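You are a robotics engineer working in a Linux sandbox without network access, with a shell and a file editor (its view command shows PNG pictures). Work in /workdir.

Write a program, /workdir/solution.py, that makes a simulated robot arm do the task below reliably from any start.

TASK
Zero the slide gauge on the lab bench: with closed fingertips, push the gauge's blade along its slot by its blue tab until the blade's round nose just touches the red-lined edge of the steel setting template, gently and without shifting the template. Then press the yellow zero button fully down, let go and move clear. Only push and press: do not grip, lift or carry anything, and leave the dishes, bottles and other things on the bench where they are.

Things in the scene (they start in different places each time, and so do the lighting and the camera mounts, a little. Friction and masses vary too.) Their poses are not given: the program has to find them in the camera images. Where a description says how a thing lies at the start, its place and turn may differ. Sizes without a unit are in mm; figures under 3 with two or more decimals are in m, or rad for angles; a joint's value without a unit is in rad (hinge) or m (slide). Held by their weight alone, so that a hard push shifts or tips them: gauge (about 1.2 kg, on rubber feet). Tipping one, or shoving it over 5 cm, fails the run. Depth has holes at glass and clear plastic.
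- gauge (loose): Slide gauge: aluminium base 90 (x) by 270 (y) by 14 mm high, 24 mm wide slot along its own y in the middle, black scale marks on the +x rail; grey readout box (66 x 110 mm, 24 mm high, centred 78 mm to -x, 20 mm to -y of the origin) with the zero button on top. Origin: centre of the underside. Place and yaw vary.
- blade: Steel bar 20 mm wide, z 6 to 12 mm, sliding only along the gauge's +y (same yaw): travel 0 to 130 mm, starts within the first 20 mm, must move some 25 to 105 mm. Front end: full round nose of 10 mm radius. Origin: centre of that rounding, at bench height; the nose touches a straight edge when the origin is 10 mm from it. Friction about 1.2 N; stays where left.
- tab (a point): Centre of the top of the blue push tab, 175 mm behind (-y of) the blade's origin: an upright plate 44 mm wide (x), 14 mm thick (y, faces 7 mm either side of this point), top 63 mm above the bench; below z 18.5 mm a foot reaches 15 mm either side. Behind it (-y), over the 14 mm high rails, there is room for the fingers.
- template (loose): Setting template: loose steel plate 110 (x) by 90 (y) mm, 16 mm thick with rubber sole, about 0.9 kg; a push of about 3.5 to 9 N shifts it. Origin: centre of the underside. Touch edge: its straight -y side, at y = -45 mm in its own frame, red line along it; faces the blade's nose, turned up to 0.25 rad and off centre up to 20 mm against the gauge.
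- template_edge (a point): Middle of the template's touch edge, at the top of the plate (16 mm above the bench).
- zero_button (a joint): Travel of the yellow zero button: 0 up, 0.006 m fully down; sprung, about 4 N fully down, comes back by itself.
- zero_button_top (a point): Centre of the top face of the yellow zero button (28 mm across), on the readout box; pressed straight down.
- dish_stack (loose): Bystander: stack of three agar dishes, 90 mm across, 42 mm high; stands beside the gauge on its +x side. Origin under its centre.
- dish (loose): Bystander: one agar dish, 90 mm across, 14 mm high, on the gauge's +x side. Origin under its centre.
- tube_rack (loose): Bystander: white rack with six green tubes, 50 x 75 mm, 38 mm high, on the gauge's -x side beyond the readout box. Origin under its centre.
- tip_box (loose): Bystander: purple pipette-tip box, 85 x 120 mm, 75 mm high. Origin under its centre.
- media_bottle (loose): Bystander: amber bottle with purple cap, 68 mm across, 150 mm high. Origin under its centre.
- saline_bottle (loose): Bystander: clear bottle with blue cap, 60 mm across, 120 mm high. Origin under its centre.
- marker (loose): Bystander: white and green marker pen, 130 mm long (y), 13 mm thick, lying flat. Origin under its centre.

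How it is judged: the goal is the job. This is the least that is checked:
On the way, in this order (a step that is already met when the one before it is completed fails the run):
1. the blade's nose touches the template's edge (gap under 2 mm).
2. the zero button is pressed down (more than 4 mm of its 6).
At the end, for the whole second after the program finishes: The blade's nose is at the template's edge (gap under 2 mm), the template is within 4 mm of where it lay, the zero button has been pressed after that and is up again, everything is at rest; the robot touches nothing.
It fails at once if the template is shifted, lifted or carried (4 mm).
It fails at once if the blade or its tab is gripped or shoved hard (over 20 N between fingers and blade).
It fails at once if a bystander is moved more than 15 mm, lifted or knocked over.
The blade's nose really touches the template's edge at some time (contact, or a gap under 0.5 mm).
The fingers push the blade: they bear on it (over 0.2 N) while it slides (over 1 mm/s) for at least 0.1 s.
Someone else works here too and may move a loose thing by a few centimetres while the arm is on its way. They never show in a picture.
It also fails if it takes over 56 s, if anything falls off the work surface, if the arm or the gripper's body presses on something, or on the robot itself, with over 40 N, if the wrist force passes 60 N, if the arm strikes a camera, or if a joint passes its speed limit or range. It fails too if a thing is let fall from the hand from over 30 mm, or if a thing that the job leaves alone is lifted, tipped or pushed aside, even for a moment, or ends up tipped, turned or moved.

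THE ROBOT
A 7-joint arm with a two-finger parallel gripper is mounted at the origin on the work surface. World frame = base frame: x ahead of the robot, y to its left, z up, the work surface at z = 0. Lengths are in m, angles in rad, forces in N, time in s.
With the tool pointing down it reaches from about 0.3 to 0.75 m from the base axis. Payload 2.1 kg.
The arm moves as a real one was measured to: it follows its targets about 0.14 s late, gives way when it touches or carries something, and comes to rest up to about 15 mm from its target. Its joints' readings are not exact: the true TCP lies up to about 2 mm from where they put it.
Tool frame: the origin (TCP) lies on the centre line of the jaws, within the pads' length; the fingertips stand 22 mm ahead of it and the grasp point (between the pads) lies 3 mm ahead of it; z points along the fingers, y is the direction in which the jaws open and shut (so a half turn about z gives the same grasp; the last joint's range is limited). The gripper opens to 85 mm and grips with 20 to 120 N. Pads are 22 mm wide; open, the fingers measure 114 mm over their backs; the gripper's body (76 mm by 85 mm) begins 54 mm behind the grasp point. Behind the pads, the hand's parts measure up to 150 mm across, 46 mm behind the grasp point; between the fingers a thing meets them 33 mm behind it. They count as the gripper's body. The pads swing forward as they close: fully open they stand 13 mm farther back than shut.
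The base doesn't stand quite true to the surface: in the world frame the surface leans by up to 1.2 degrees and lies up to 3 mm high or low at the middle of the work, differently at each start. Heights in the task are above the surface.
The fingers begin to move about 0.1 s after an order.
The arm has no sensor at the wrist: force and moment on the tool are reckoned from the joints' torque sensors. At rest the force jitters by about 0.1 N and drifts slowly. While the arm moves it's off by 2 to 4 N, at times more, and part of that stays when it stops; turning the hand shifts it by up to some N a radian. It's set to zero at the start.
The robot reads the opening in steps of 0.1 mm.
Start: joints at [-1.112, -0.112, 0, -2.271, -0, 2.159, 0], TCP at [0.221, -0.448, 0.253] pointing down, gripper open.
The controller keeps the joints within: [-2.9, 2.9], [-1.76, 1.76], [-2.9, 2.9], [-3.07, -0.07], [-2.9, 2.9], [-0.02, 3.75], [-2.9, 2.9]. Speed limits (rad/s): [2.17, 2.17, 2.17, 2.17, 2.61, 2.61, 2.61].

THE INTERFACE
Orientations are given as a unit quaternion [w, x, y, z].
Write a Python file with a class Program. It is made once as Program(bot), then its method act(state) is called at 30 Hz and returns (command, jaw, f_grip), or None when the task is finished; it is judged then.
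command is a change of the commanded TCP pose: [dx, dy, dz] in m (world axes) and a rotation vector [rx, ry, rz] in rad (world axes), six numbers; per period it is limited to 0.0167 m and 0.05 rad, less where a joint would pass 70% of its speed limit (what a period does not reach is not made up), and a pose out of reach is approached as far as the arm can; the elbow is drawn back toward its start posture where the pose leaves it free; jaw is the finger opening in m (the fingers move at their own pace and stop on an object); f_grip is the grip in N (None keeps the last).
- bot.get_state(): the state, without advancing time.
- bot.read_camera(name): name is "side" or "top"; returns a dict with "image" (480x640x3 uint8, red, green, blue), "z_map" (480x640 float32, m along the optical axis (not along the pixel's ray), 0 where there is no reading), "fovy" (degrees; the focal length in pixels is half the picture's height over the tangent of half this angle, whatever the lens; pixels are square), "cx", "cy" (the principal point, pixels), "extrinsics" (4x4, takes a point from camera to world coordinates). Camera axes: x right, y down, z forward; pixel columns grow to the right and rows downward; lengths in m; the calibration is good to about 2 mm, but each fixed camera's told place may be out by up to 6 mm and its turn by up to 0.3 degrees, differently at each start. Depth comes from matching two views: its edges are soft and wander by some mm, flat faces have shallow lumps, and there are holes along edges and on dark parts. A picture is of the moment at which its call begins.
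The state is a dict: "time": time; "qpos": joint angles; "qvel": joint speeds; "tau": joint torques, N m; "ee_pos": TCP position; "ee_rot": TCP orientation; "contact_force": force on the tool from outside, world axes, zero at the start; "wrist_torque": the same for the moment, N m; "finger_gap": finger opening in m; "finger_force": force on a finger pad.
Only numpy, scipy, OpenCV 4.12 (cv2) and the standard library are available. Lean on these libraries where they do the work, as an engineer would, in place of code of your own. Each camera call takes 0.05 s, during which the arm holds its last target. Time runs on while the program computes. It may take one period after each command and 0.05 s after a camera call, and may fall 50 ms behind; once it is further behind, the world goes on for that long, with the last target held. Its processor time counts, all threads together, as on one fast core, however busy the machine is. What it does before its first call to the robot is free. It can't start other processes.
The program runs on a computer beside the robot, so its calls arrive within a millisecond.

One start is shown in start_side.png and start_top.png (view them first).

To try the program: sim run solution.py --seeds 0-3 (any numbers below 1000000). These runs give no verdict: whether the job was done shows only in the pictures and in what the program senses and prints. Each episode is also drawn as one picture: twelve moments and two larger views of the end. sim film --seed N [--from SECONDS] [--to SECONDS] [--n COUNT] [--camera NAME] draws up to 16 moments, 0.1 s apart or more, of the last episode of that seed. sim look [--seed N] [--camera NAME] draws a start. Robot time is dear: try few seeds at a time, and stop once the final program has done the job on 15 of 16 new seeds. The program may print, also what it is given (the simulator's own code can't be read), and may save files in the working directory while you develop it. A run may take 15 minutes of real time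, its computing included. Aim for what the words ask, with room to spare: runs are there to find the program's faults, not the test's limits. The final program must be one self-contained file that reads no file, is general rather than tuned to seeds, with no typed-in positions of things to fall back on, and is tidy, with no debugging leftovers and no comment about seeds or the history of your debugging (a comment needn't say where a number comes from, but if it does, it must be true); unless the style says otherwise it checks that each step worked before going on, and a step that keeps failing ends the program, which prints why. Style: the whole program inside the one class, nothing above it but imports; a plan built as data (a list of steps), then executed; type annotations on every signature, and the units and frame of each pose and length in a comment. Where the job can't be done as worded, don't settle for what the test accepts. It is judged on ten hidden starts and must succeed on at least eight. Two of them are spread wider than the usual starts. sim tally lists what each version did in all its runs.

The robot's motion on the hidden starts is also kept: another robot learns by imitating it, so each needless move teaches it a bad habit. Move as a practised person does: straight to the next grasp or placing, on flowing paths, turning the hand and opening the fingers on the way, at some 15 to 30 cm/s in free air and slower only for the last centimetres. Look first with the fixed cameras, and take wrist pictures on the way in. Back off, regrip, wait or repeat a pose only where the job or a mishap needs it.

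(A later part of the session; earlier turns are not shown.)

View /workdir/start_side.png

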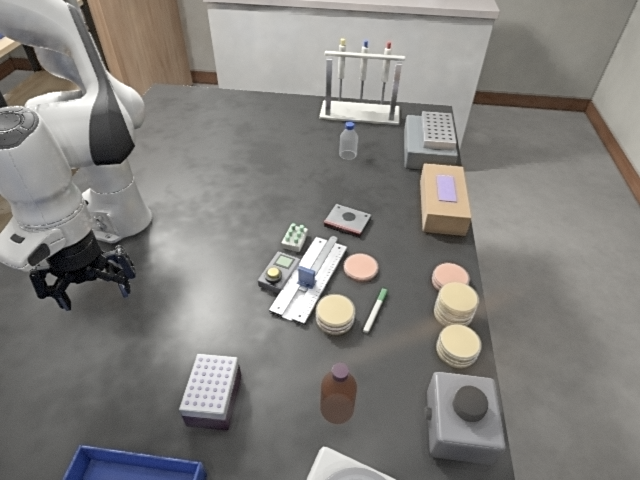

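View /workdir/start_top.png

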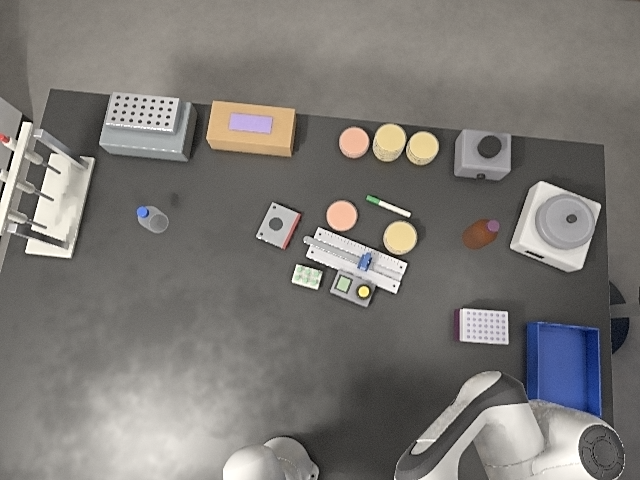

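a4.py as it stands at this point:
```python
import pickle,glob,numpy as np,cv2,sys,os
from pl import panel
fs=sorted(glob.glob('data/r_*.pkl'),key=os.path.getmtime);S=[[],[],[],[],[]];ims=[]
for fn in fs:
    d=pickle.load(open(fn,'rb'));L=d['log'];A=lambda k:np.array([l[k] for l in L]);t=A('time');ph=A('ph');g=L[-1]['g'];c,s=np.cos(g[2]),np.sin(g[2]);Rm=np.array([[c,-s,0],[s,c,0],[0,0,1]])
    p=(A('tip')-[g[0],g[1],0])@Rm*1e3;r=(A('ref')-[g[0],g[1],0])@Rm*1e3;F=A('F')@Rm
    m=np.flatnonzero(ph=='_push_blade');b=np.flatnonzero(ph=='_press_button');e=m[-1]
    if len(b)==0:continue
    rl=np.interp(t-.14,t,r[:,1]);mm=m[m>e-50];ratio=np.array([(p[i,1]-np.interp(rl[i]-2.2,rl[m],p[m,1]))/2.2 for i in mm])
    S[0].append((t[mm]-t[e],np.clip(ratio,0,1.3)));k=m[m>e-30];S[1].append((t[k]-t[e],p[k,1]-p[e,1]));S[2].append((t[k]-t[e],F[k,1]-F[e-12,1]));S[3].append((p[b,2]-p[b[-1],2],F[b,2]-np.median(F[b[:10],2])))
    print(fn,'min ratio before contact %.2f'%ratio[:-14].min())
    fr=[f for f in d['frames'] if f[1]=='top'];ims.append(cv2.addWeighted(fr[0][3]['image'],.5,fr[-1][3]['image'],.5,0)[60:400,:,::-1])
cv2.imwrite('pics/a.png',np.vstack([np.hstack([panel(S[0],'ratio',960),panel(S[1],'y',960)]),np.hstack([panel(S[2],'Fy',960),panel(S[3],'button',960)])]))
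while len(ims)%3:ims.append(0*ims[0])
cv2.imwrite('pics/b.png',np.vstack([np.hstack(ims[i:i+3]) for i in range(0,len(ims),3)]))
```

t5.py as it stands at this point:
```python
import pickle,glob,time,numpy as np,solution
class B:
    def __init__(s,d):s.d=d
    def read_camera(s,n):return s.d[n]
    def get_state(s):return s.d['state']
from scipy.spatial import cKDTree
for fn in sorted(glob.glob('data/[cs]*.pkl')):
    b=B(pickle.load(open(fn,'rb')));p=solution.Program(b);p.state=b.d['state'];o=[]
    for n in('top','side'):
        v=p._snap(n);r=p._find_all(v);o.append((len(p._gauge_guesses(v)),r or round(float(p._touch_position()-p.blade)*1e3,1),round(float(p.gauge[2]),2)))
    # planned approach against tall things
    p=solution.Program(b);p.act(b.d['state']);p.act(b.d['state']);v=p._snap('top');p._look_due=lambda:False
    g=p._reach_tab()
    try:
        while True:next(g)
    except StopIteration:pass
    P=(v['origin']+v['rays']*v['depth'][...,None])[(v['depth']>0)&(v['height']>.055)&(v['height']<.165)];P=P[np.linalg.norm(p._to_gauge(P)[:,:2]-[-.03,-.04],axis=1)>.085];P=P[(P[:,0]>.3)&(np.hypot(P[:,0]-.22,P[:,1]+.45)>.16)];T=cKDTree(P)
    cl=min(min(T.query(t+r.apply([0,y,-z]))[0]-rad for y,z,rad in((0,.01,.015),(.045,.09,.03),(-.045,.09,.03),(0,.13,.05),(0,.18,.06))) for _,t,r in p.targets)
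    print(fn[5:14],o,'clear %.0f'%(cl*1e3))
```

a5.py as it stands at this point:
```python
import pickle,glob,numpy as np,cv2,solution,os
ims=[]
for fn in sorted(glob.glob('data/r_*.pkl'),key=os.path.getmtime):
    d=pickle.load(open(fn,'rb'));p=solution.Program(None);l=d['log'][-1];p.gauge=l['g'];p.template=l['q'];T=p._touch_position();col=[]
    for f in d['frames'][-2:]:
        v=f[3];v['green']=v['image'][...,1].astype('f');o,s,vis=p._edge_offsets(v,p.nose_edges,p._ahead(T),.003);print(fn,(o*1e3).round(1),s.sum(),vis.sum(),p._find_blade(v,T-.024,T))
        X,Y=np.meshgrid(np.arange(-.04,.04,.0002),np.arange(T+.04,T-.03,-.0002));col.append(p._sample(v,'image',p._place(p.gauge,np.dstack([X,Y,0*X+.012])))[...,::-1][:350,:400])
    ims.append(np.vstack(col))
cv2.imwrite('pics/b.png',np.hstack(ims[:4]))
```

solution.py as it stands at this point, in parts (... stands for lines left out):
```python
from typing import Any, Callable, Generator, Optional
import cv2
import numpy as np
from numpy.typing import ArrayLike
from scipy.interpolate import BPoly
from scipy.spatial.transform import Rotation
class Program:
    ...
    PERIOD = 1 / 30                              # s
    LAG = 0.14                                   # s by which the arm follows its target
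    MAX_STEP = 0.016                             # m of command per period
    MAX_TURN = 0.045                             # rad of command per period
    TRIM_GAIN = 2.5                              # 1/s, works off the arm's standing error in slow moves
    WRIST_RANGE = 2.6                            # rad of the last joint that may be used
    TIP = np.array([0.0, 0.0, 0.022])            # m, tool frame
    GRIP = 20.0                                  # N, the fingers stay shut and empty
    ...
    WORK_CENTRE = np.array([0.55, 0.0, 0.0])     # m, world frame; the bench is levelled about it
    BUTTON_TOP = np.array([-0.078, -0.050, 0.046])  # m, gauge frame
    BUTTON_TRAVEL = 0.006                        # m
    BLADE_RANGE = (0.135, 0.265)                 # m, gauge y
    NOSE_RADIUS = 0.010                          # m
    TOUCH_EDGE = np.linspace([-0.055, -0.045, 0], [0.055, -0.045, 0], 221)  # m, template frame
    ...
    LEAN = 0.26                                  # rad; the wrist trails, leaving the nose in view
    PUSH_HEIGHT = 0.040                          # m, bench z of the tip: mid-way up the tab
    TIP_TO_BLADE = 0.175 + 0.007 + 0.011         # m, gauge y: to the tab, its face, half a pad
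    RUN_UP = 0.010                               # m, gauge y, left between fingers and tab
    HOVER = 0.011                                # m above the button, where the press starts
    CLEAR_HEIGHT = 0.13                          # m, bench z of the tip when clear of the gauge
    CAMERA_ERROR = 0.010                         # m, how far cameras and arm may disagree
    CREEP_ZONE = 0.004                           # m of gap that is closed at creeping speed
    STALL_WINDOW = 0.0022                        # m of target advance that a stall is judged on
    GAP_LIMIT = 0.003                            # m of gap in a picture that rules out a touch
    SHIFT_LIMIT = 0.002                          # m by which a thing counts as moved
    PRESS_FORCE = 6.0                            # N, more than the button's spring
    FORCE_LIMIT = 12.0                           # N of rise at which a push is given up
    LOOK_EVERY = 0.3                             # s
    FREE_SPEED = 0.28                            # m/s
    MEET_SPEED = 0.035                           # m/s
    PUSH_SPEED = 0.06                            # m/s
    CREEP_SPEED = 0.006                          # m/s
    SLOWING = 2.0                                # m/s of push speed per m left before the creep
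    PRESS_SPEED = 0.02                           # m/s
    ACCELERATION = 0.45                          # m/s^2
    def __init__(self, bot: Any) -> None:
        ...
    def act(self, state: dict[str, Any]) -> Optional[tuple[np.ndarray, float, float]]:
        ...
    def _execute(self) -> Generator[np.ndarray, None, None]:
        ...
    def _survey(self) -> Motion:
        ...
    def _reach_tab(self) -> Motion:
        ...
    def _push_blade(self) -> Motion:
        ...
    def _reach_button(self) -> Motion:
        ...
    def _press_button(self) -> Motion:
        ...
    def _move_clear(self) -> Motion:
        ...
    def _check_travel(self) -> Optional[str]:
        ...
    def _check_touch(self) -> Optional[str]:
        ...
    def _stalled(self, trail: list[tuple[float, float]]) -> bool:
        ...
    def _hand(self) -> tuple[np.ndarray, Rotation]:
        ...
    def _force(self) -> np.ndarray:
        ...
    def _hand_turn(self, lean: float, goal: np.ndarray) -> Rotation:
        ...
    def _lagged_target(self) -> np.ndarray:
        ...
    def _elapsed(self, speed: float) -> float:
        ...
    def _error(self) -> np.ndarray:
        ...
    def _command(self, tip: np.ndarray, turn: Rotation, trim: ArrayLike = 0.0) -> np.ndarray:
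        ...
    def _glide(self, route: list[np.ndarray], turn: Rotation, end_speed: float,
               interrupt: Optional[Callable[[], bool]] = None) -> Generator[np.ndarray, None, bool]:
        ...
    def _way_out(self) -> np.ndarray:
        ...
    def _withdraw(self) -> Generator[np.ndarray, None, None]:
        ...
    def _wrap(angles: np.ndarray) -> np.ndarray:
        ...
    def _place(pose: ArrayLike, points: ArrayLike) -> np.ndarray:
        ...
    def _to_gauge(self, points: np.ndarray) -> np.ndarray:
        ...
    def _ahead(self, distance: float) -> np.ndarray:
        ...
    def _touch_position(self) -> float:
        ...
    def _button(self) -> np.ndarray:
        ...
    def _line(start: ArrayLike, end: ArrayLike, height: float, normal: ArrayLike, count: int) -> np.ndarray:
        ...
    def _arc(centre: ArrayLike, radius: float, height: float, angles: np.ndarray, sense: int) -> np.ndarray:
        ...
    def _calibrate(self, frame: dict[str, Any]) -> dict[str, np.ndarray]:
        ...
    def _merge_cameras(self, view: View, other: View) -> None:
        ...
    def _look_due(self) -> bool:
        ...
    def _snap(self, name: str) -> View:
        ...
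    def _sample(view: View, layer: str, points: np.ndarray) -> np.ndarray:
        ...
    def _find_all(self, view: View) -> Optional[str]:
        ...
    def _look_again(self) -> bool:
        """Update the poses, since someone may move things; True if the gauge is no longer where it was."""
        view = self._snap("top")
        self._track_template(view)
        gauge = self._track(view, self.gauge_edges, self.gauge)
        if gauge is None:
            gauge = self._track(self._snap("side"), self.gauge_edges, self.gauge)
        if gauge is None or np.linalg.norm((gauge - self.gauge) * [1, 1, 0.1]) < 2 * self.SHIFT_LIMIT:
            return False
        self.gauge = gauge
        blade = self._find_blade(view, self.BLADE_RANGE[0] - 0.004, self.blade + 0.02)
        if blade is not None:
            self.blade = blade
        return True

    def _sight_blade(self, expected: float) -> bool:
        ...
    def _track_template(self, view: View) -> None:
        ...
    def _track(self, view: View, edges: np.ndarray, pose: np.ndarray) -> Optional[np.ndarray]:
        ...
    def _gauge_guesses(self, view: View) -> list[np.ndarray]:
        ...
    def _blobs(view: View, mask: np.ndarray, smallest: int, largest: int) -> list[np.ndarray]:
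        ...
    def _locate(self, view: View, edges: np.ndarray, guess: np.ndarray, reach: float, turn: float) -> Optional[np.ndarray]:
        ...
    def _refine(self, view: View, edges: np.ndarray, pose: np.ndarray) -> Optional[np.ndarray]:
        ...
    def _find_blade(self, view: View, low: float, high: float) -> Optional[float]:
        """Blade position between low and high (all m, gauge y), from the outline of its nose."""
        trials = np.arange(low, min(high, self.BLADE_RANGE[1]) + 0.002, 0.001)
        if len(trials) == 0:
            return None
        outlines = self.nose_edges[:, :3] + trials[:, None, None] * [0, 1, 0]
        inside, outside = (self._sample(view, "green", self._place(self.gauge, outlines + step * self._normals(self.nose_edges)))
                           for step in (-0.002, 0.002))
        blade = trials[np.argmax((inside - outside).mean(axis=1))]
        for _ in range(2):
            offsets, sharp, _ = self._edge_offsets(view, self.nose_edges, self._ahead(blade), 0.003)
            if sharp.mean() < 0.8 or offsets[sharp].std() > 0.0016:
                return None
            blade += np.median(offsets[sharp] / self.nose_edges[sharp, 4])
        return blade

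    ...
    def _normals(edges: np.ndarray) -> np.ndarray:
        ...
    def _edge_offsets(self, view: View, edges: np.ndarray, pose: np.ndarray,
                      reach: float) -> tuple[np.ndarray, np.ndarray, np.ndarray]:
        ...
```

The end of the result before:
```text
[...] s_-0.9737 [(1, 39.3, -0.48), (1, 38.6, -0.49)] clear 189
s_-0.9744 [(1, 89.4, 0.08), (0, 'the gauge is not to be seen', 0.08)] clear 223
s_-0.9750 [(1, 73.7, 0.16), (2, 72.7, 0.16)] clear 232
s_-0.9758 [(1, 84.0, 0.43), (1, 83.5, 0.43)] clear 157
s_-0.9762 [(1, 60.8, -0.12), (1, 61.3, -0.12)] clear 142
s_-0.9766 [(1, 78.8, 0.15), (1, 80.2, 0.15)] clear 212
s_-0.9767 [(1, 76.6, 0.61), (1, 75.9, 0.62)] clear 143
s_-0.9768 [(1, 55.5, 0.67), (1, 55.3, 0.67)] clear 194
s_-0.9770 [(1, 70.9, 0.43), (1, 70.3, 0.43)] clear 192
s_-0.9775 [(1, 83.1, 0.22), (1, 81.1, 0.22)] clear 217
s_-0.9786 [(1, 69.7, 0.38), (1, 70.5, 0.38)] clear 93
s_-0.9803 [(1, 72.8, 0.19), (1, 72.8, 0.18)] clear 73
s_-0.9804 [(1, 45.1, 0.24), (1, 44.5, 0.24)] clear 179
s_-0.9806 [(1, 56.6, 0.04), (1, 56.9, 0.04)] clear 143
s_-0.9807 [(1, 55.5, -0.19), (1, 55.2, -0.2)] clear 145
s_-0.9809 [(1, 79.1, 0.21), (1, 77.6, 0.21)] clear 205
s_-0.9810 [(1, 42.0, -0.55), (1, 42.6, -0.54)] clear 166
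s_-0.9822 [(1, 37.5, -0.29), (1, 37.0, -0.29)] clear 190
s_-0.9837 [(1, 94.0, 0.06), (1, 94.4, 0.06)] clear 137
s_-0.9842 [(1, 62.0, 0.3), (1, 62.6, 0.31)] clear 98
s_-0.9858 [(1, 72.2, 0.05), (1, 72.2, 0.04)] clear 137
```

```bash
cd /workdir; rm data/r_*; cat solution.py dev_tail.py > dev.py; sim run dev.py --seeds 41,45,43,27,25 | grep -v drawn; python3 a3.py; cp pics/a.png pics/a3.png; python3 a4.py; python3 a5.py >/dev/null
```

View /workdir/pics/a.png

```text
seed 41: ran (11.75 s, 0.18 s of it while the program computed)
  peaks (forces smoothed over 0.04 s; joint_speed as a share of its limit): {'wrist_N': 10.58, 'joint_speed': 0.27}
  printed:
    Gauge zeroed.
    key 0.666
seed 45: ran (12.28 s)
  peaks (forces smoothed over 0.04 s; joint_speed as a share of its limit): {'wrist_N': 9.1, 'joint_speed': 0.35}
  printed:
    Gauge zeroed.
    key 0.612
seed 43: ran (10.82 s)
  peaks (forces smoothed over 0.04 s; joint_speed as a share of its limit): {'wrist_N': 9.41, 'joint_speed': 0.36}
  printed:
    Gauge zeroed.
    key 0.188
seed 27: ran (11.22 s, 0.14 s of it while the program computed)
  peaks (forces smoothed over 0.04 s; joint_speed as a share of its limit): {'wrist_N': 11.37, 'joint_speed': 0.29}
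  printed:
    Gauge zeroed.
    key 0.232
seed 25: ran (11.43 s)
  peaks (forces smoothed over 0.04 s; joint_speed as a share of its limit): {'wrist_N': 10.13, 'joint_speed': 0.28}
  printed:
    Gauge zeroed.
    key 0.065
5 run
0.666 T10.2 push 2.8 predgap -0.5 t2b 1.6 dF 0.9 gaps [27.9, 10.4, 1.1, 1.2] miss 0 tplshift 0.02 moved q 0 g 0 lane [ 2. 40.] btn [ 0.1 -0.2  0.8] spring 2.9 q7 0.85
0.232 T9.7 push 2.7 predgap -0.6 t2b -3.8 dF 0.7 gaps [25.5, 16.7, 0.2, 0.1] miss 0 tplshift 0.02 moved q 0 g 0 lane [-0. 40.] btn [-0.2  0.1 -1.2] spring 3.0 q7 1.02
0.612 T10.9 push 3.3 predgap -1.1 t2b -2.4 dF 0.3 gaps [34.8, 16.3, -0.3, -0.4] miss 0 tplshift 0.02 moved q 0 g 0 lane [ 2. 37.] btn [ 0.   0.  -3.6] spring 3.8 q7 0.77
0.188 T9.5 push 2.9 predgap -0.0 t2b -1.8 dF 0.7 gaps [30.4, 13.0, None, None] miss 2 tplshift 0.09 moved q 0 g 0 lane [ 1. 37.] btn [0.4 1.  2.7] spring 4.1 q7 0.77
0.065 T10.1 push 3.4 predgap -0.6 t2b 1.6 dF 0.6 gaps [27.1, 10.4, 1.0, 1.0] miss 0 tplshift 0.03 moved q 0 g 0 lane [-0. 39.] btn [0.1 0.1 3.4] spring 3.0 q7 1.13
data/r_0.666.pkl min ratio before contact 0.56
data/r_0.232.pkl min ratio before contact 0.64
data/r_0.612.pkl min ratio before contact 0.51
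data/r_0.188.pkl min ratio before contact 0.52
data/r_0.065.pkl min ratio before contact 0.52
```

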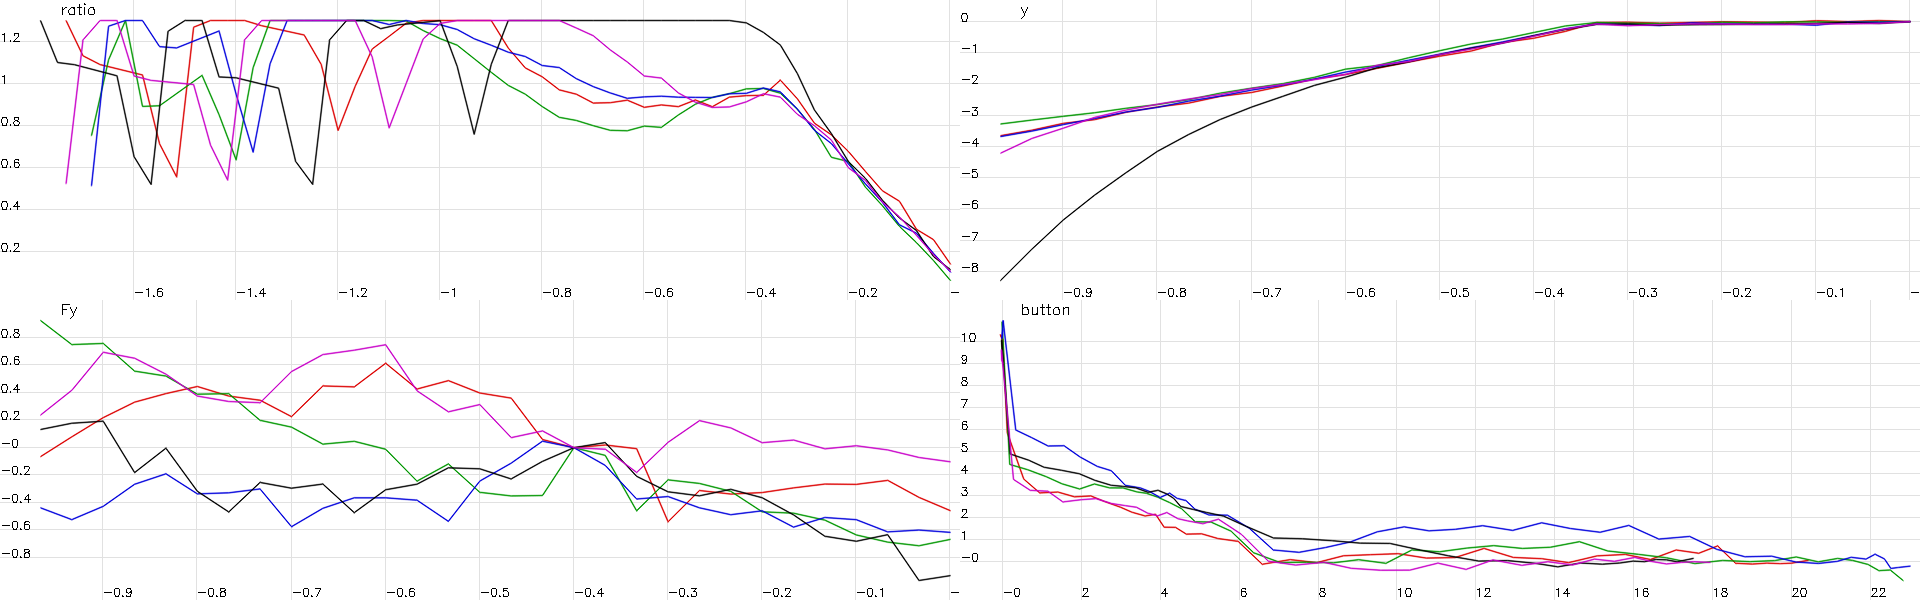

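```bash
cd /workdir; python3 a5.py | grep 0.188; awk 'length>125' solution.py; sed -n 1,345p solution.py
```

View /workdir/pics/b.png

```text
data/r_0.188.pkl [ 1.4  0.9  0.6  0.1 -0.2 -0.3 -3.3 -3.3 -2.8 -2.1 -1.5 -1.1 -0.5] 13 13 None
data/r_0.188.pkl [ 1.6  1.   0.6  0.1 -0.3 -2.7 -3.3 -3.3 -3.  -2.3 -1.6 -1.1 -0.4] 13 13 None
        """Tool orientation (bench frame) at goal (m, gauge frame): pads' narrow side to the tab, tips leading by lean (rad)."""
        return min(max(self.bot.get_state()["time"] - self.targets[-1][0], self.PERIOD), 3 * self.PERIOD, 0.9 * self.MAX_STEP / speed)
        inside, outside = (self._sample(view, "green", self._place(self.gauge, outlines + step * self._normals(self.nose_edges)))
        """For each edge: the way (m along its normal, within reach) to the steepest darkening, is that sharp, is it in view."""
from typing import Any, Callable, Generator, Optional

import cv2
import numpy as np
from numpy.typing import ArrayLike
from scipy.interpolate import BPoly
from scipy.spatial.transform import Rotation


class Program:
    """Zero the slide gauge: push its blade up to the template, then press the zero button.

    The cameras tell where to slow down. The arm is soft, so the touch itself shows as the
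    fingertips falling behind their target, well before the force could shift the template.

    Lengths are in m, angles in rad, times in s and forces in N. Frames:
      bench    the world frame levelled onto the bench top, so z is height above the bench
      gauge    origin under the centre of the gauge, y along the slot towards the nose, z up
      template origin under the centre of the template, touch edge on its -y side, z up
    A "pose" is (x, y, yaw) of a thing in the bench frame. "Edges" are rows of
    (x, y, z, nx, ny) in the thing's own frame: a point on an outline and the direction in
    which the picture turns darker there. The "blade" position is the gauge-frame y of the
    centre of the nose's rounding. The "tip" is the middle of the closed fingertips.
    """

    View = dict[str, Any]
    # Yields one command a period; returns None on success, or else what went wrong.
    Motion = Generator[np.ndarray, None, Optional[str]]

    # Robot
    PERIOD = 1 / 30                              # s
    LAG = 0.14                                   # s by which the arm follows its target
    MAX_STEP = 0.016                             # m of command per period
    MAX_TURN = 0.045                             # rad of command per period
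    TRIM_GAIN = 2.5                              # 1/s, works off the arm's standing error in slow moves
    WRIST_RANGE = 2.6                            # rad of the last joint that may be used
    TIP = np.array([0.0, 0.0, 0.022])            # m, tool frame
    GRIP = 20.0                                  # N, the fingers stay shut and empty

    # Things
    WORK_CENTRE = np.array([0.55, 0.0, 0.0])     # m, world frame; the bench is levelled about it
    BUTTON_TOP = np.array([-0.078, -0.050, 0.046])  # m, gauge frame
    BUTTON_TRAVEL = 0.006                        # m
    BLADE_RANGE = (0.135, 0.265)                 # m, gauge y
    NOSE_RADIUS = 0.010                          # m
    TOUCH_EDGE = np.linspace([-0.055, -0.045, 0], [0.055, -0.045, 0], 221)  # m, template frame

    # Motion
    LEAN = 0.26                                  # rad; the wrist trails, leaving the nose in view
    PUSH_HEIGHT = 0.040                          # m, bench z of the tip: mid-way up the tab
    TIP_TO_BLADE = 0.175 + 0.007 + 0.011         # m, gauge y: to the tab, its face, half a pad
    RUN_UP = 0.010                               # m, gauge y, left between fingers and tab
    HOVER = 0.011                                # m above the button, where the press starts
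    CLEAR_HEIGHT = 0.13                          # m, bench z of the tip when clear of the gauge
    CAMERA_ERROR = 0.010                         # m, how far cameras and arm may disagree
    CREEP_ZONE = 0.004                           # m of gap that is closed at creeping speed
    STALL_WINDOW = 0.0022                        # m of target advance that a stall is judged on
    GAP_LIMIT = 0.003                            # m of gap in a picture that rules out a touch
    SHIFT_LIMIT = 0.002                          # m by which a thing counts as moved
    PRESS_FORCE = 6.0                            # N, more than the button's spring
    FORCE_LIMIT = 12.0                           # N of rise at which a push is given up
    LOOK_EVERY = 0.3                             # s
    FREE_SPEED = 0.28                            # m/s
    MEET_SPEED = 0.035                           # m/s
    PUSH_SPEED = 0.06                            # m/s
    CREEP_SPEED = 0.006                          # m/s
    SLOWING = 2.0                                # m/s of push speed per m left before the creep
    PRESS_SPEED = 0.02                           # m/s
    ACCELERATION = 0.45                          # m/s^2

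    def __init__(self, bot: Any) -> None:
        self.bot = bot
        self.plan = [
            {"name": "survey the bench", "run": self._survey, "tries": 3, "redo_from": 0},
            {"name": "reach behind the tab", "run": self._reach_tab, "tries": 3, "redo_from": 1},
            {"name": "push the blade to the template", "run": self._push_blade, "tries": 3, "redo_from": 1},
            {"name": "reach over the button", "run": self._reach_button, "tries": 3, "redo_from": 3},
            {"name": "press the button", "run": self._press_button, "tries": 3, "redo_from": 3},
            {"name": "let go and move clear", "run": self._move_clear, "tries": 2, "redo_from": 1},
        ]
        self.commands = self._execute()

        # Outlines, in m in each thing's own frame.
        self.gauge_edges = np.vstack([
            self._line((0.045, -0.125), (0.045, 0.125), 0.014, (1, 0), 30),
            self._line((-0.045, 0.050), (-0.045, 0.128), 0.014, (-1, 0), 10),
            self._line((-0.045, -0.128), (-0.045, -0.088), 0.014, (-1, 0), 6),
            *[self._line((sx * 0.019, sy * 0.135), (sx * 0.040, sy * 0.135), 0.014, (0, sy), 7)
              for sx in (1, -1) for sy in (1, -1)]])
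        self.template_edges = np.vstack([
            self._line((0.055, -0.028), (0.055, 0.038), 0.016, (1, 0), 10),
            self._line((-0.055, -0.028), (-0.055, 0.038), 0.016, (-1, 0), 10),
            self._line((-0.048, 0.045), (0.048, 0.045), 0.016, (0, 1), 18),
            self._line((-0.048, -0.036), (0.048, -0.036), 0.016, (0, -1), 18),       # the red line
            self._arc((0.0, 0.008), 0.019, 0.016, np.arange(24) * np.pi / 12, -1)])  # the dark disc
        self.nose_edges = self._arc((0.0, 0.0), self.NOSE_RADIUS, 0.012, np.linspace(-0.8, 0.8, 13), 1)

        self.cameras: dict[str, dict[str, np.ndarray]] = {}
        self.bench_turn = Rotation.identity()    # bench axes to world axes
        self.bench_rise = np.zeros(3)            # m, world frame, of the bench at WORK_CENTRE
        self.gauge = np.zeros(3)                 # pose
        self.template = np.zeros(3)              # pose
        self.blade = 0.0                         # m, gauge y
        self.tip_to_blade = self.TIP_TO_BLADE    # m, gauge y; measured while pushing
        self.last_look = -np.inf                 # s

        self.state: dict[str, Any] = {}
        # (s, m, turn): targets of the tip so far, bench frame.
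        self.targets: list[tuple[float, np.ndarray, Rotation]] = []
        self.velocity = np.zeros(3)              # m/s, bench frame, of the target in a free move
        self.offset = np.zeros(3)                # m, bench frame, of the command from the target

    def act(self, state: dict[str, Any]) -> Optional[tuple[np.ndarray, float, float]]:
        self.state = state
        command = next(self.commands, None)
        return None if command is None else (command, 0.0, self.GRIP)

    # ------------------------------------------------------------------ the plan

    def _execute(self) -> Generator[np.ndarray, None, None]:
        """Run the plan; a failed step is redone until it is out of tries."""
        failures = [0] * len(self.plan)
        index = 0
        while index < len(self.plan):
            step = self.plan[index]
            problem = yield from step["run"]()
            if problem is None:
                index += 1
                continue
            failures[index] += 1
            out_of_tries = failures[index] == step["tries"]
            print(f"Could not {step['name']}: {problem}.", "Giving up." if out_of_tries else "Trying again.")
            if self.targets:
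                yield from self._withdraw()
            if out_of_tries:
                return
            index = step["redo_from"]
        print("Gauge zeroed.")

    def _survey(self) -> Motion:
        """Find the bench, gauge, blade and template while the fingers start to close."""
        yield np.zeros(6)
        self.cameras.clear()
        top, side = self._snap("top"), self._snap("side")
        for view, other in ((top, side), (side, top)):
            problem = self._find_all(view)
            if problem is None:
                self._merge_cameras(view, other)
                self.targets = [(self.state["time"], *self._hand())]
                break
        return problem

    def _reach_tab(self) -> Motion:
        """Swing in behind the tab and arrive moving along the slot; follow the gauge if it is moved."""
        while True:
            goal = np.array([0.0, self.blade - self.TIP_TO_BLADE - self.RUN_UP, self.PUSH_HEIGHT])  # m, gauge frame
            start = self._to_gauge(self.targets[-1][1])
            above = np.array([0.0, goal[1] - 0.04, max(start[2], 0.12)])
            onward = self._to_gauge(self.targets[-1][1] + 0.15 * self.velocity)
            halfway = np.r_[(onward + above)[:2] / 2, above[2]]
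            route = [onward, halfway, above, above, goal + [0, -0.04, 0], goal]  # stays high until over the gauge
            turn = self._hand_turn(self.LEAN, goal)
            interrupted = yield from self._glide(route, turn, self.MEET_SPEED, self._look_again)
            if not interrupted:
                break
        miss = self._to_gauge(self._hand()[0]) - goal
        if self.state["finger_gap"] > 0.004:
            return "the fingers did not close"
        if abs(miss[0]) > 0.012 or not -0.012 < miss[2] < 0.016:
            return f"the fingertips are off the tab's line by {np.round(miss[::2] * 1000)} mm"
        return self._check_travel()

    def _push_blade(self) -> Motion:
        """Push along the slot, slow to a creep just short of the template and stop at the touch."""
        axis = self._place([0, 0, self.gauge[2]], [0, 1, 0])  # bench frame
        turn, speed = self.targets[-1][2], self.MEET_SPEED
        rest_force = self._force() @ axis        # N
        rest_blade = self.blade                  # m, gauge y
        doubt = self.CAMERA_ERROR                # m the gap may be off, until the blade is seen moving
        last_stall = -np.inf                     # m, gauge y of the tip
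        trail: list[tuple[float, float]] = []    # m, gauge y: lagged target and tip
        self.tip_to_blade = self.TIP_TO_BLADE
        while True:
            tip = self._to_gauge(self._hand()[0])[1]  # m, gauge y
            if self._look_due() and tip + self.tip_to_blade < self._touch_position() - 2 * self.CREEP_ZONE:
                if self._sight_blade(max(self.blade, tip + self.tip_to_blade)) and self.blade > rest_blade + 0.003:
                    self.tip_to_blade, doubt = self.blade - tip, 0.0
                if (problem := self._check_travel()) is not None:
                    return problem
            gap = self._touch_position() - (tip + self.tip_to_blade)  # m
            clear_run = gap - doubt - self.CREEP_ZONE                 # m before the creep begins

            trail.append((self._to_gauge(self._lagged_target())[1], tip))
            if (doubt == 0 or clear_run < 0) and self._stalled(trail):
                self.blade = self._touch_position() - max(clear_run, 0.0)
                problem = self._check_touch()
                if problem is None or tip - last_stall < 0.001:
                    break
                trail, last_stall = [], tip
            if gap + doubt < -0.003:
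                return "the blade met nothing where the template should be"
            if rest_force - self._force() @ axis > self.FORCE_LIMIT:
                return "the blade is stuck"

            if tip + self.tip_to_blade > rest_blade:
                speed += 0.4 * self.ACCELERATION * self.PERIOD
            speed = min(speed, self.PUSH_SPEED, self.CREEP_SPEED + self.SLOWING * max(clear_run, 0.0))
            # No trim along the push, where lag is the touch signal, and none at all while creeping.
            trim = (np.eye(3) - np.outer(axis, axis)) @ self._error() if clear_run > 0 else 0.0
            yield self._command(self.targets[-1][1] + speed * self._elapsed(speed) * axis, turn, trim)

        self.velocity = np.zeros(3)
        yield self._command(self.targets[-1][1] - self.STALL_WINDOW * axis, turn)
        return problem

    def _reach_button(self) -> Motion:
        """Draw back from the tab and arc over the button, arriving upright and on the way down."""
        if self.targets[-1][1][2] > self.CLEAR_HEIGHT - 0.01:  # only so after a failed try
            self._look_again()
        goal, way_out = self._button() + [0, 0, self.HOVER], self._way_out()  # m, gauge frame
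        route = [way_out, np.r_[(way_out + goal)[:2] / 2, 0.09], goal + [0, 0, 0.04], goal + [0, 0, 0.02], goal]
        yield from self._glide(route, self._hand_turn(0.0, goal), self.PRESS_SPEED)
        miss = np.linalg.norm((self._to_gauge(self._hand()[0]) - goal)[:2])  # m
        return f"the fingertips are {miss * 1000:.0f} mm beside the button" if miss > 0.012 else None

    def _press_button(self) -> Motion:
        """Press straight down until the button is on its stop."""
        bottom = self.BUTTON_TOP[2] - self.BUTTON_TRAVEL  # m, bench z
        trail: list[tuple[float, float]] = []    # m downward: lagged target and tip
        free_forces = [self._force()[2]]         # N, read while still above the button
        while True:
            height = self._hand()[0][2]
            trail.append((-self._lagged_target()[2], -height))
            if height > self.BUTTON_TOP[2] + 0.004:
                free_forces.append(self._force()[2])
            if self._stalled(trail) and self._force()[2] - np.median(free_forces) > self.PRESS_FORCE:
                break
            if self.targets[-1][1][2] < bottom - 0.03:
                return "the fingertips met no stop"
            _, tip, turn = self.targets[-1]
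            yield self._command(tip - [0, 0, self.PRESS_SPEED * self.PERIOD], turn, self._error() * [1, 1, 0])
        if abs(height - bottom) > self.CAMERA_ERROR:
            return f"the fingertips stopped {(height - bottom) * 1000:.0f} mm from the button's lowest height"
        return None

    def _move_clear(self) -> Motion:
        """Rise off the button and make sure that the nose still lies against the template."""
        yield from self._withdraw()
        if self._hand()[0][2] < self.CLEAR_HEIGHT - 0.04:
            return "the hand did not come clear"
        return self._check_touch()

    # ------------------------------------------------------------------ checks

    def _check_travel(self) -> Optional[str]:
        if self._touch_position() > self.BLADE_RANGE[1] + 0.002:
            return "the template's edge is out of the blade's reach"
        return None

    def _check_touch(self) -> Optional[str]:
        """See that the nose is at the edge and the template has stayed, as far as the arm leaves them in view."""
        before = self.template
        self._sight_blade(self.blade - 0.008)
        shift = np.linalg.norm((self.template - before)[:2])
        if shift > self.SHIFT_LIMIT:
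            print(f"The template has moved by {shift * 1000:.1f} mm.")
        gap = self._touch_position() - self.blade
        return f"the nose is {gap * 1000:.1f} mm from the edge" if gap > self.GAP_LIMIT else None

    def _stalled(self, trail: list[tuple[float, float]]) -> bool:
        """Whether the tip stood nearly still while its target advanced; trail holds both, in m along the motion."""
        target, tip = trail[-1]
        for old_target, old_tip in reversed(trail):
            if target - old_target >= self.STALL_WINDOW:
                return tip - old_tip < 0.15 * (target - old_target)
        return False

    # ------------------------------------------------------------------ motion

    def _hand(self) -> tuple[np.ndarray, Rotation]:
        """Measured tip position (m) and tool orientation, bench frame."""
        turn = Rotation.from_quat(self.state["ee_rot"], scalar_first=True)
        tip = self.state["ee_pos"] + turn.apply(self.TIP) - self.WORK_CENTRE - self.bench_rise
        return self.bench_turn.apply(tip, inverse=True) + self.WORK_CENTRE, self.bench_turn.inv() * turn

    def _force(self) -> np.ndarray:
        """Force on the tool, N, bench frame."""
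        return self.bench_turn.apply(np.array(self.state["contact_force"]), inverse=True)

    def _hand_turn(self, lean: float, goal: np.ndarray) -> Rotation:
        """Tool orientation (bench frame) at goal (m, gauge frame): pads' narrow side to the tab, tips leading by lean (rad)."""
        x, y, _ = self._place(self.gauge, goal)
        yaws = self.gauge[2] + np.array([-np.pi / 2, np.pi / 2])
        wrists = np.abs(self._wrap(np.arctan2(y, x) - yaws))  # rad, the last joint's angle for each yaw
        heading = self.targets[-1][2].apply([1, 0, 0])
        costs = np.abs(self._wrap(yaws - np.arctan2(heading[1], heading[0]))) + 2 * np.pi * (wrists > self.WRIST_RANGE)
        return Rotation.from_euler("ZXZ", [self.gauge[2], lean + np.pi, self.gauge[2] - yaws[costs.argmin()]])

    def _lagged_target(self) -> np.ndarray:
        """The target (m, bench frame) that the arm should have reached by now."""
        due = self.state["time"] - self.LAG
        return next((target for target in reversed(self.targets) if target[0] <= due), self.targets[0])[1]

    def _elapsed(self, speed: float) -> float:
        """Time (s) to advance by at speed (m/s), making up for camera calls as far as one command can."""
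        return min(max(self.bot.get_state()["time"] - self.targets[-1][0], self.PERIOD), 3 * self.PERIOD, 0.9 * self.MAX_STEP / speed)

    def _error(self) -> np.ndarray:
        """The way (m, bench frame) from the tip to where it should be by now."""
        return self._lagged_target() - self._hand()[0]

    def _command(self, tip: np.ndarray, turn: Rotation, trim: ArrayLike = 0.0) -> np.ndarray:
        """Command (m and rad, world axes) that takes the target to tip (m) and turn, both bench frame.

        trim (m, bench frame) is worked into the standing offset between target and command.
        """
        _, old_tip, old_turn = self.targets[-1]
        correction = self.TRIM_GAIN * self.PERIOD * np.asarray(trim)
        self.offset += correction
        step = (tip - turn.apply(self.TIP)) - (old_tip - old_turn.apply(self.TIP)) + correction
        self.targets.append((self.bot.get_state()["time"], tip, turn))
        return self.bench_turn.apply([step, (turn * old_turn.inv()).as_rotvec()]).ravel()

    def _glide(self, route: list[np.ndarray], turn: Rotation, end_speed: float,
               interrupt: Optional[Callable[[], bool]] = None) -> Generator[np.ndarray, None, bool]:
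        """Follow the Bezier curve with control points route (m, gauge frame), turning to turn (bench frame).

        Arrives at end_speed (m/s). On the last stretch interrupt is asked now and then; returns True if it ended the move.
        """
        _, start, start_turn = self.targets[-1]
        curve = BPoly(np.vstack([start, self._place(self.gauge, route)])[:, None], [0, 1])(np.linspace(0, 1, 200))
        along = np.r_[0, np.cumsum(np.linalg.norm(np.diff(curve, axis=0), axis=1))]  # m
        spin = (turn * start_turn.inv()).as_rotvec() / (0.9 * along[-1])             # rad per m
        top_speed = min(self.FREE_SPEED, 0.7 * self.MAX_TURN / self.PERIOD / (np.linalg.norm(spin) + 1e-9))
        done, speed = 0.0, np.linalg.norm(self.velocity)
        while done < along[-1]:
            left = along[-1] - done
            if interrupt is not None and left < 0.25 and self._look_due() and interrupt():
                return True
            braking = np.sqrt(end_speed ** 2 + 2 * self.ACCELERATION * left * left / (left + 0.03))
            speed = min(speed + 1.5 * self.ACCELERATION * self.PERIOD, top_speed, braking)
            elapsed = self._elapsed(speed)
            done = min(done + speed * elapsed, along[-1])
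            tip = np.array([np.interp(done, along, coordinate) for coordinate in curve.T])
            heading = tip - self.targets[-1][1]
```

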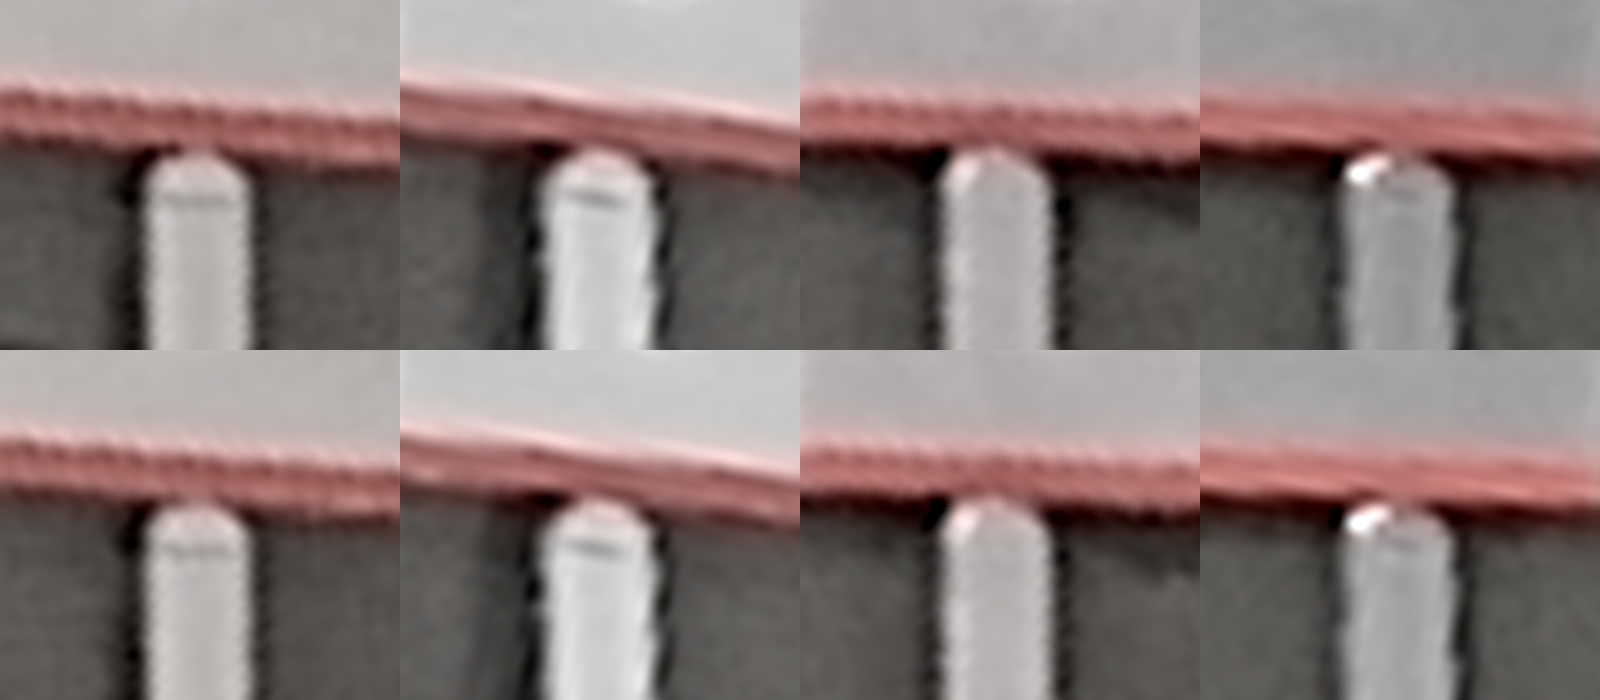

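```bash
cd /workdir; cp solution.py prev.py; python3 - <<'E'
s=open('solution.py').read()
def rep(a,b,n=1):
    global s
    assert s.count(a)==n,a
    s=s.replace(a,b)
def between(a,b,new):
    global s
    i=s.index(a);j=s.index(b);s=s[:i]+new+s[j:]
between("        outlines = self.nose_edges","        for _ in range(2):\n            offsets",'''        outlines = self.nose_edges[:, :3] + trials[:, None, None] * [0, 1, 0]
        outward = 0.002 * self._normals(self.nose_edges)  # m
        inside = self._sample(view, "green", self._place(self.gauge, outlines - outward))
        outside = self._sample(view, "green", self._place(self.gauge, outlines + outward))
        best = np.argmax(np.median(inside - outside, axis=1))
        blade = trials[best]
        view = {**view, "green": np.minimum(view["green"], np.median(inside[best]))}  # glints would bend the outline
''')
rep("if gap + doubt < -0.003:","if gap + doubt < -0.005:")
rep("if abs(miss[0]) > 0.012 or not -0.012 < miss[2] < 0.016:","if np.abs(miss[::2]).max() > self.MISS_LIMIT:")
rep("if miss > 0.012 else None","if miss > self.MISS_LIMIT else None")
rep("- goal\n        if self.state[\"finger_gap\"]","- goal  # m, gauge frame\n        if self.state[\"finger_gap\"]")
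rep("    SHIFT_LIMIT = 0.002                          # m by which a thing counts as moved\n","    MISS_LIMIT = 0.015                           # m off its line at which the tip can still be trimmed in\n    MOVE_LIMIT = 0.004                           # m by which the gauge counts as moved\n")
rep("< 2 * self.SHIFT_LIMIT:","< self.MOVE_LIMIT:")
between("        before = self.template\n","    def _stalled(",'''        seen = self._sight_blade(self.blade - 0.008)
        gap = self._touch_position() - self.blade                        # m
        shift = np.linalg.norm((self.template - self.untouched)[:2])     # m
        self.finding = (f"the gap reads {gap * 1000:.1f} mm" if seen else "the touch was felt but not seen")
        self.finding += f", the template shifted {shift * 1000:.1f} mm"
        return f"the nose is {gap * 1000:.1f} mm from the edge" if gap > self.GAP_LIMIT else None

''')
rep('self.finding = (f"the gap reads {gap * 1000:.1f} mm" if seen else "the touch was felt but not seen")','self.finding = f"the gap reads {gap * 1000:.1f} mm" if seen else "the touch was felt but not seen"')
rep('"""See that the nose is at the edge and the template has stayed, as far as the arm leaves them in view."""','"""See that the nose is at the edge, if the arm leaves it in view, and note how far the template has shifted."""')
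rep('print("Gauge zeroed.")','print(f"Gauge zeroed: {self.finding}.")')
rep("                self.blade = self._touch_position() - max(clear_run, 0.0)\n","                self.blade, self.untouched = self._touch_position() - max(clear_run, 0.0), self.template\n")
rep("        self.blade = 0.0 ","        self.untouched = np.zeros(3)             # pose of the template just before the touch\n        self.blade = 0.0 ")
rep("        self.last_look = -np.inf                 # s\n","        self.last_look = -np.inf                 # s\n        self.finding = \"\"                        # what the last check of the touch showed\n")
rep('"""Tool orientation (bench frame) at goal (m, gauge frame): pads\' narrow side to the tab, tips leading by lean (rad)."""','"""Tool orientation (bench frame) at goal (m, gauge frame): jaws across the slot, tip leading by lean (rad)."""')
rep('''        return min(max(self.bot.get_state()["time"] - self.targets[-1][0], self.PERIOD), 3 * self.PERIOD, 0.9 * self.MAX_STEP / speed)
''','''        since = self.bot.get_state()["time"] - self.targets[-1][0]
        return min(max(since, self.PERIOD), 3 * self.PERIOD, self.MAX_STEP / speed)
''')
rep("MAX_STEP = 0.016 ","MAX_STEP = 0.0145");rep("MAX_TURN = 0.045                             # rad of command per period","TURN_SPEED = 0.95                            # rad/s of the hand in a free move")
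rep("0.7 * self.MAX_TURN / self.PERIOD /","self.TURN_SPEED /")
rep('"""For each edge: the way (m along its normal, within reach) to the steepest darkening, is that sharp, is it in view."""','"""Per edge: offset (m along its normal, within reach) of the steepest darkening; if sharp; if in view."""')
rep("        Arrives at end_speed (m/s). On the last stretch interrupt is asked now and then; returns True if it ended the move.","        Arrives at end_speed (m/s). On the last stretch interrupt is asked now and then;\n        returns True if that ended the move.")
rep("    def _check_travel(self) -> Optional[str]:\n","    def _check_travel(self) -> Optional[str]:\n        \"\"\"See that the nose can meet the template's edge within the blade's travel.\"\"\"\n")
rep('''            start = self._to_gauge(self.targets[-1][1])
            above''','''            start = self._to_gauge(self.targets[-1][1])
            above''')
rep('''            goal = np.array([0.0, self.blade - self.TIP_TO_BLADE - self.RUN_UP, self.PUSH_HEIGHT])  # m, gauge frame
''','''            # Points of the route, all in m in the gauge frame.
            goal = np.array([0.0, self.blade - self.TIP_TO_BLADE - self.RUN_UP, self.PUSH_HEIGHT])
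''')
rep("height = self._hand()[0][2]\n","height = self._hand()[0][2]          # m, bench z\n")
open('solution.py','w').write(s)
E
cat > t6.py <<'E'
import pickle,glob,numpy as np,solution,prev
for fn in sorted(glob.glob('data/r_*.pkl')):
    d=pickle.load(open(fn,'rb'));l=d['log'][-1]
    for M in(prev,solution):
        p=M.Program(None);p.gauge=l['g'];p.template=l['q'];T=p._touch_position();o=[]
        for f in d['frames']:
            if f[1]!='top':continue
            v=f[3];v['green']=v['image'][...,1].astype('f');r=p._find_blade(v,.131,T);o.append(None if r is None else round(float(T-r)*1e3,1))
        print(fn[7:12],M.__name__[:4],o[:2],o[-6:])
E
python3 t6.py; OMP_NUM_THREADS=1 python3 t5.py | cut -c1-90
```

```text
0.065 prev [94.0, 94.1] [64.5, 46.1, 27.2, 10.4, 1.0, 1.0]
0.065 solu [94.0, 94.0] [64.5, 46.0, 27.0, 10.3, 0.9, 0.9]
0.188 prev [72.9, 73.3] [67.8, 49.1, 30.3, 12.8, None, None]
0.188 solu [72.9, 73.3] [67.7, 49.0, 30.1, 12.8, 0.5, 0.8]
0.232 prev [29.5, 29.4] [29.5, 29.5, 25.4, 16.8, 0.2, 0.1]
0.232 solu [29.3, 29.4] [29.3, 29.5, 25.4, 16.6, 0.1, 0.1]
0.612 prev [76.6, 76.6] [72.0, 54.3, 34.8, 16.3, -0.3, -0.3]
0.612 solu [76.5, 76.6] [72.1, 54.2, 34.8, 16.3, -0.3, -0.4]
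0.666 prev [55.6, 55.7] [55.7, 46.9, 27.9, 10.4, 1.1, 1.2]
0.666 solu [55.5, 55.5] [55.5, 46.9, 27.8, 10.4, 1.1, 1.2]
c17992157 [(1, 44.4, -0.23), (2, 44.0, -0.23)] clear 195
c17992157 [(1, 68.4, 0.41), (1, 67.9, 0.41)] clear 169
c17992157 [(1, 82.2, 0.23), (1, 80.7, 0.22)] clear 182
c17992157 [(1, 60.7, -0.54), (1, 60.7, -0.53)] clear 185
c17992157 [(1, 62.9, -0.05), (1, 'the gauge is not to be seen', -0.05)] clear 123
c17992157 [(1, 74.8, -0.74), (1, 74.7, -0.73)] clear 124
c17992157 [(1, 60.7, -0.04), (1, 61.3, -0.04)] clear 177
c17992157 [(1, 38.7, 0.06), (1, 36.3, 0.06)] clear 205
s_-0.9633 [(1, 38.2, -0.43), (1, 38.6, -0.43)] clear 140
s_-0.9655 [(1, 50.6, -0.02), (1, 48.0, -0.02)] clear 197
s_-0.9704 [(1, 86.6, -0.03), (1, 86.4, -0.03)] clear 184
s_-0.9724 [(1, 90.6, 0.05), (1, 89.1, 0.04)] clear 212
s_-0.9726 [(1, 48.5, -0.0), (1, 47.0, -0.0)] clear 173
s_-0.9737 [(1, 39.3, -0.48), (1, 38.3, -0.49)] clear 189
s_-0.9744 [(1, 89.4, 0.08), (0, 'the gauge is not to be seen', 0.08)] clear 223
s_-0.9750 [(1, 73.7, 0.16), (2, 72.3, 0.16)] clear 232
s_-0.9758 [(1, 84.0, 0.43), (1, 83.3, 0.43)] clear 157
s_-0.9762 [(1, 60.7, -0.12), (1, 60.5, -0.12)] clear 142
s_-0.9766 [(1, 78.8, 0.15), (1, 79.8, 0.15)] clear 212
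s_-0.9767 [(1, 76.6, 0.61), (1, 75.5, 0.62)] clear 143
s_-0.9768 [(1, 55.4, 0.67), (1, 54.6, 0.67)] clear 194
s_-0.9770 [(1, 70.9, 0.43), (1, 69.7, 0.43)] clear 192
s_-0.9775 [(1, 83.0, 0.22), (1, 80.1, 0.22)] clear 217
s_-0.9786 [(1, 69.3, 0.38), (1, 70.4, 0.38)] clear 93
s_-0.9803 [(1, 72.8, 0.19), (1, 72.2, 0.18)] clear 73
s_-0.9804 [(1, 45.1, 0.24), (1, 44.2, 0.24)] clear 179
s_-0.9806 [(1, 56.6, 0.04), (1, 56.7, 0.04)] clear 143
s_-0.9807 [(1, 55.4, -0.19), (1, 55.2, -0.2)] clear 145
s_-0.9809 [(1, 79.1, 0.21), (1, 77.2, 0.21)] clear 205
s_-0.9810 [(1, 42.0, -0.55), (1, 42.2, -0.54)] clear 166
s_-0.9822 [(1, 37.5, -0.29), (1, 36.8, -0.29)] clear 190
s_-0.9837 [(1, 94.0, 0.06), (1, 94.2, 0.06)] clear 137
s_-0.9842 [(1, 61.9, 0.3), (1, 62.4, 0.31)] clear 98
s_-0.9858 [(1, 72.2, 0.05), (1, 71.7, 0.04)] clear 137
```

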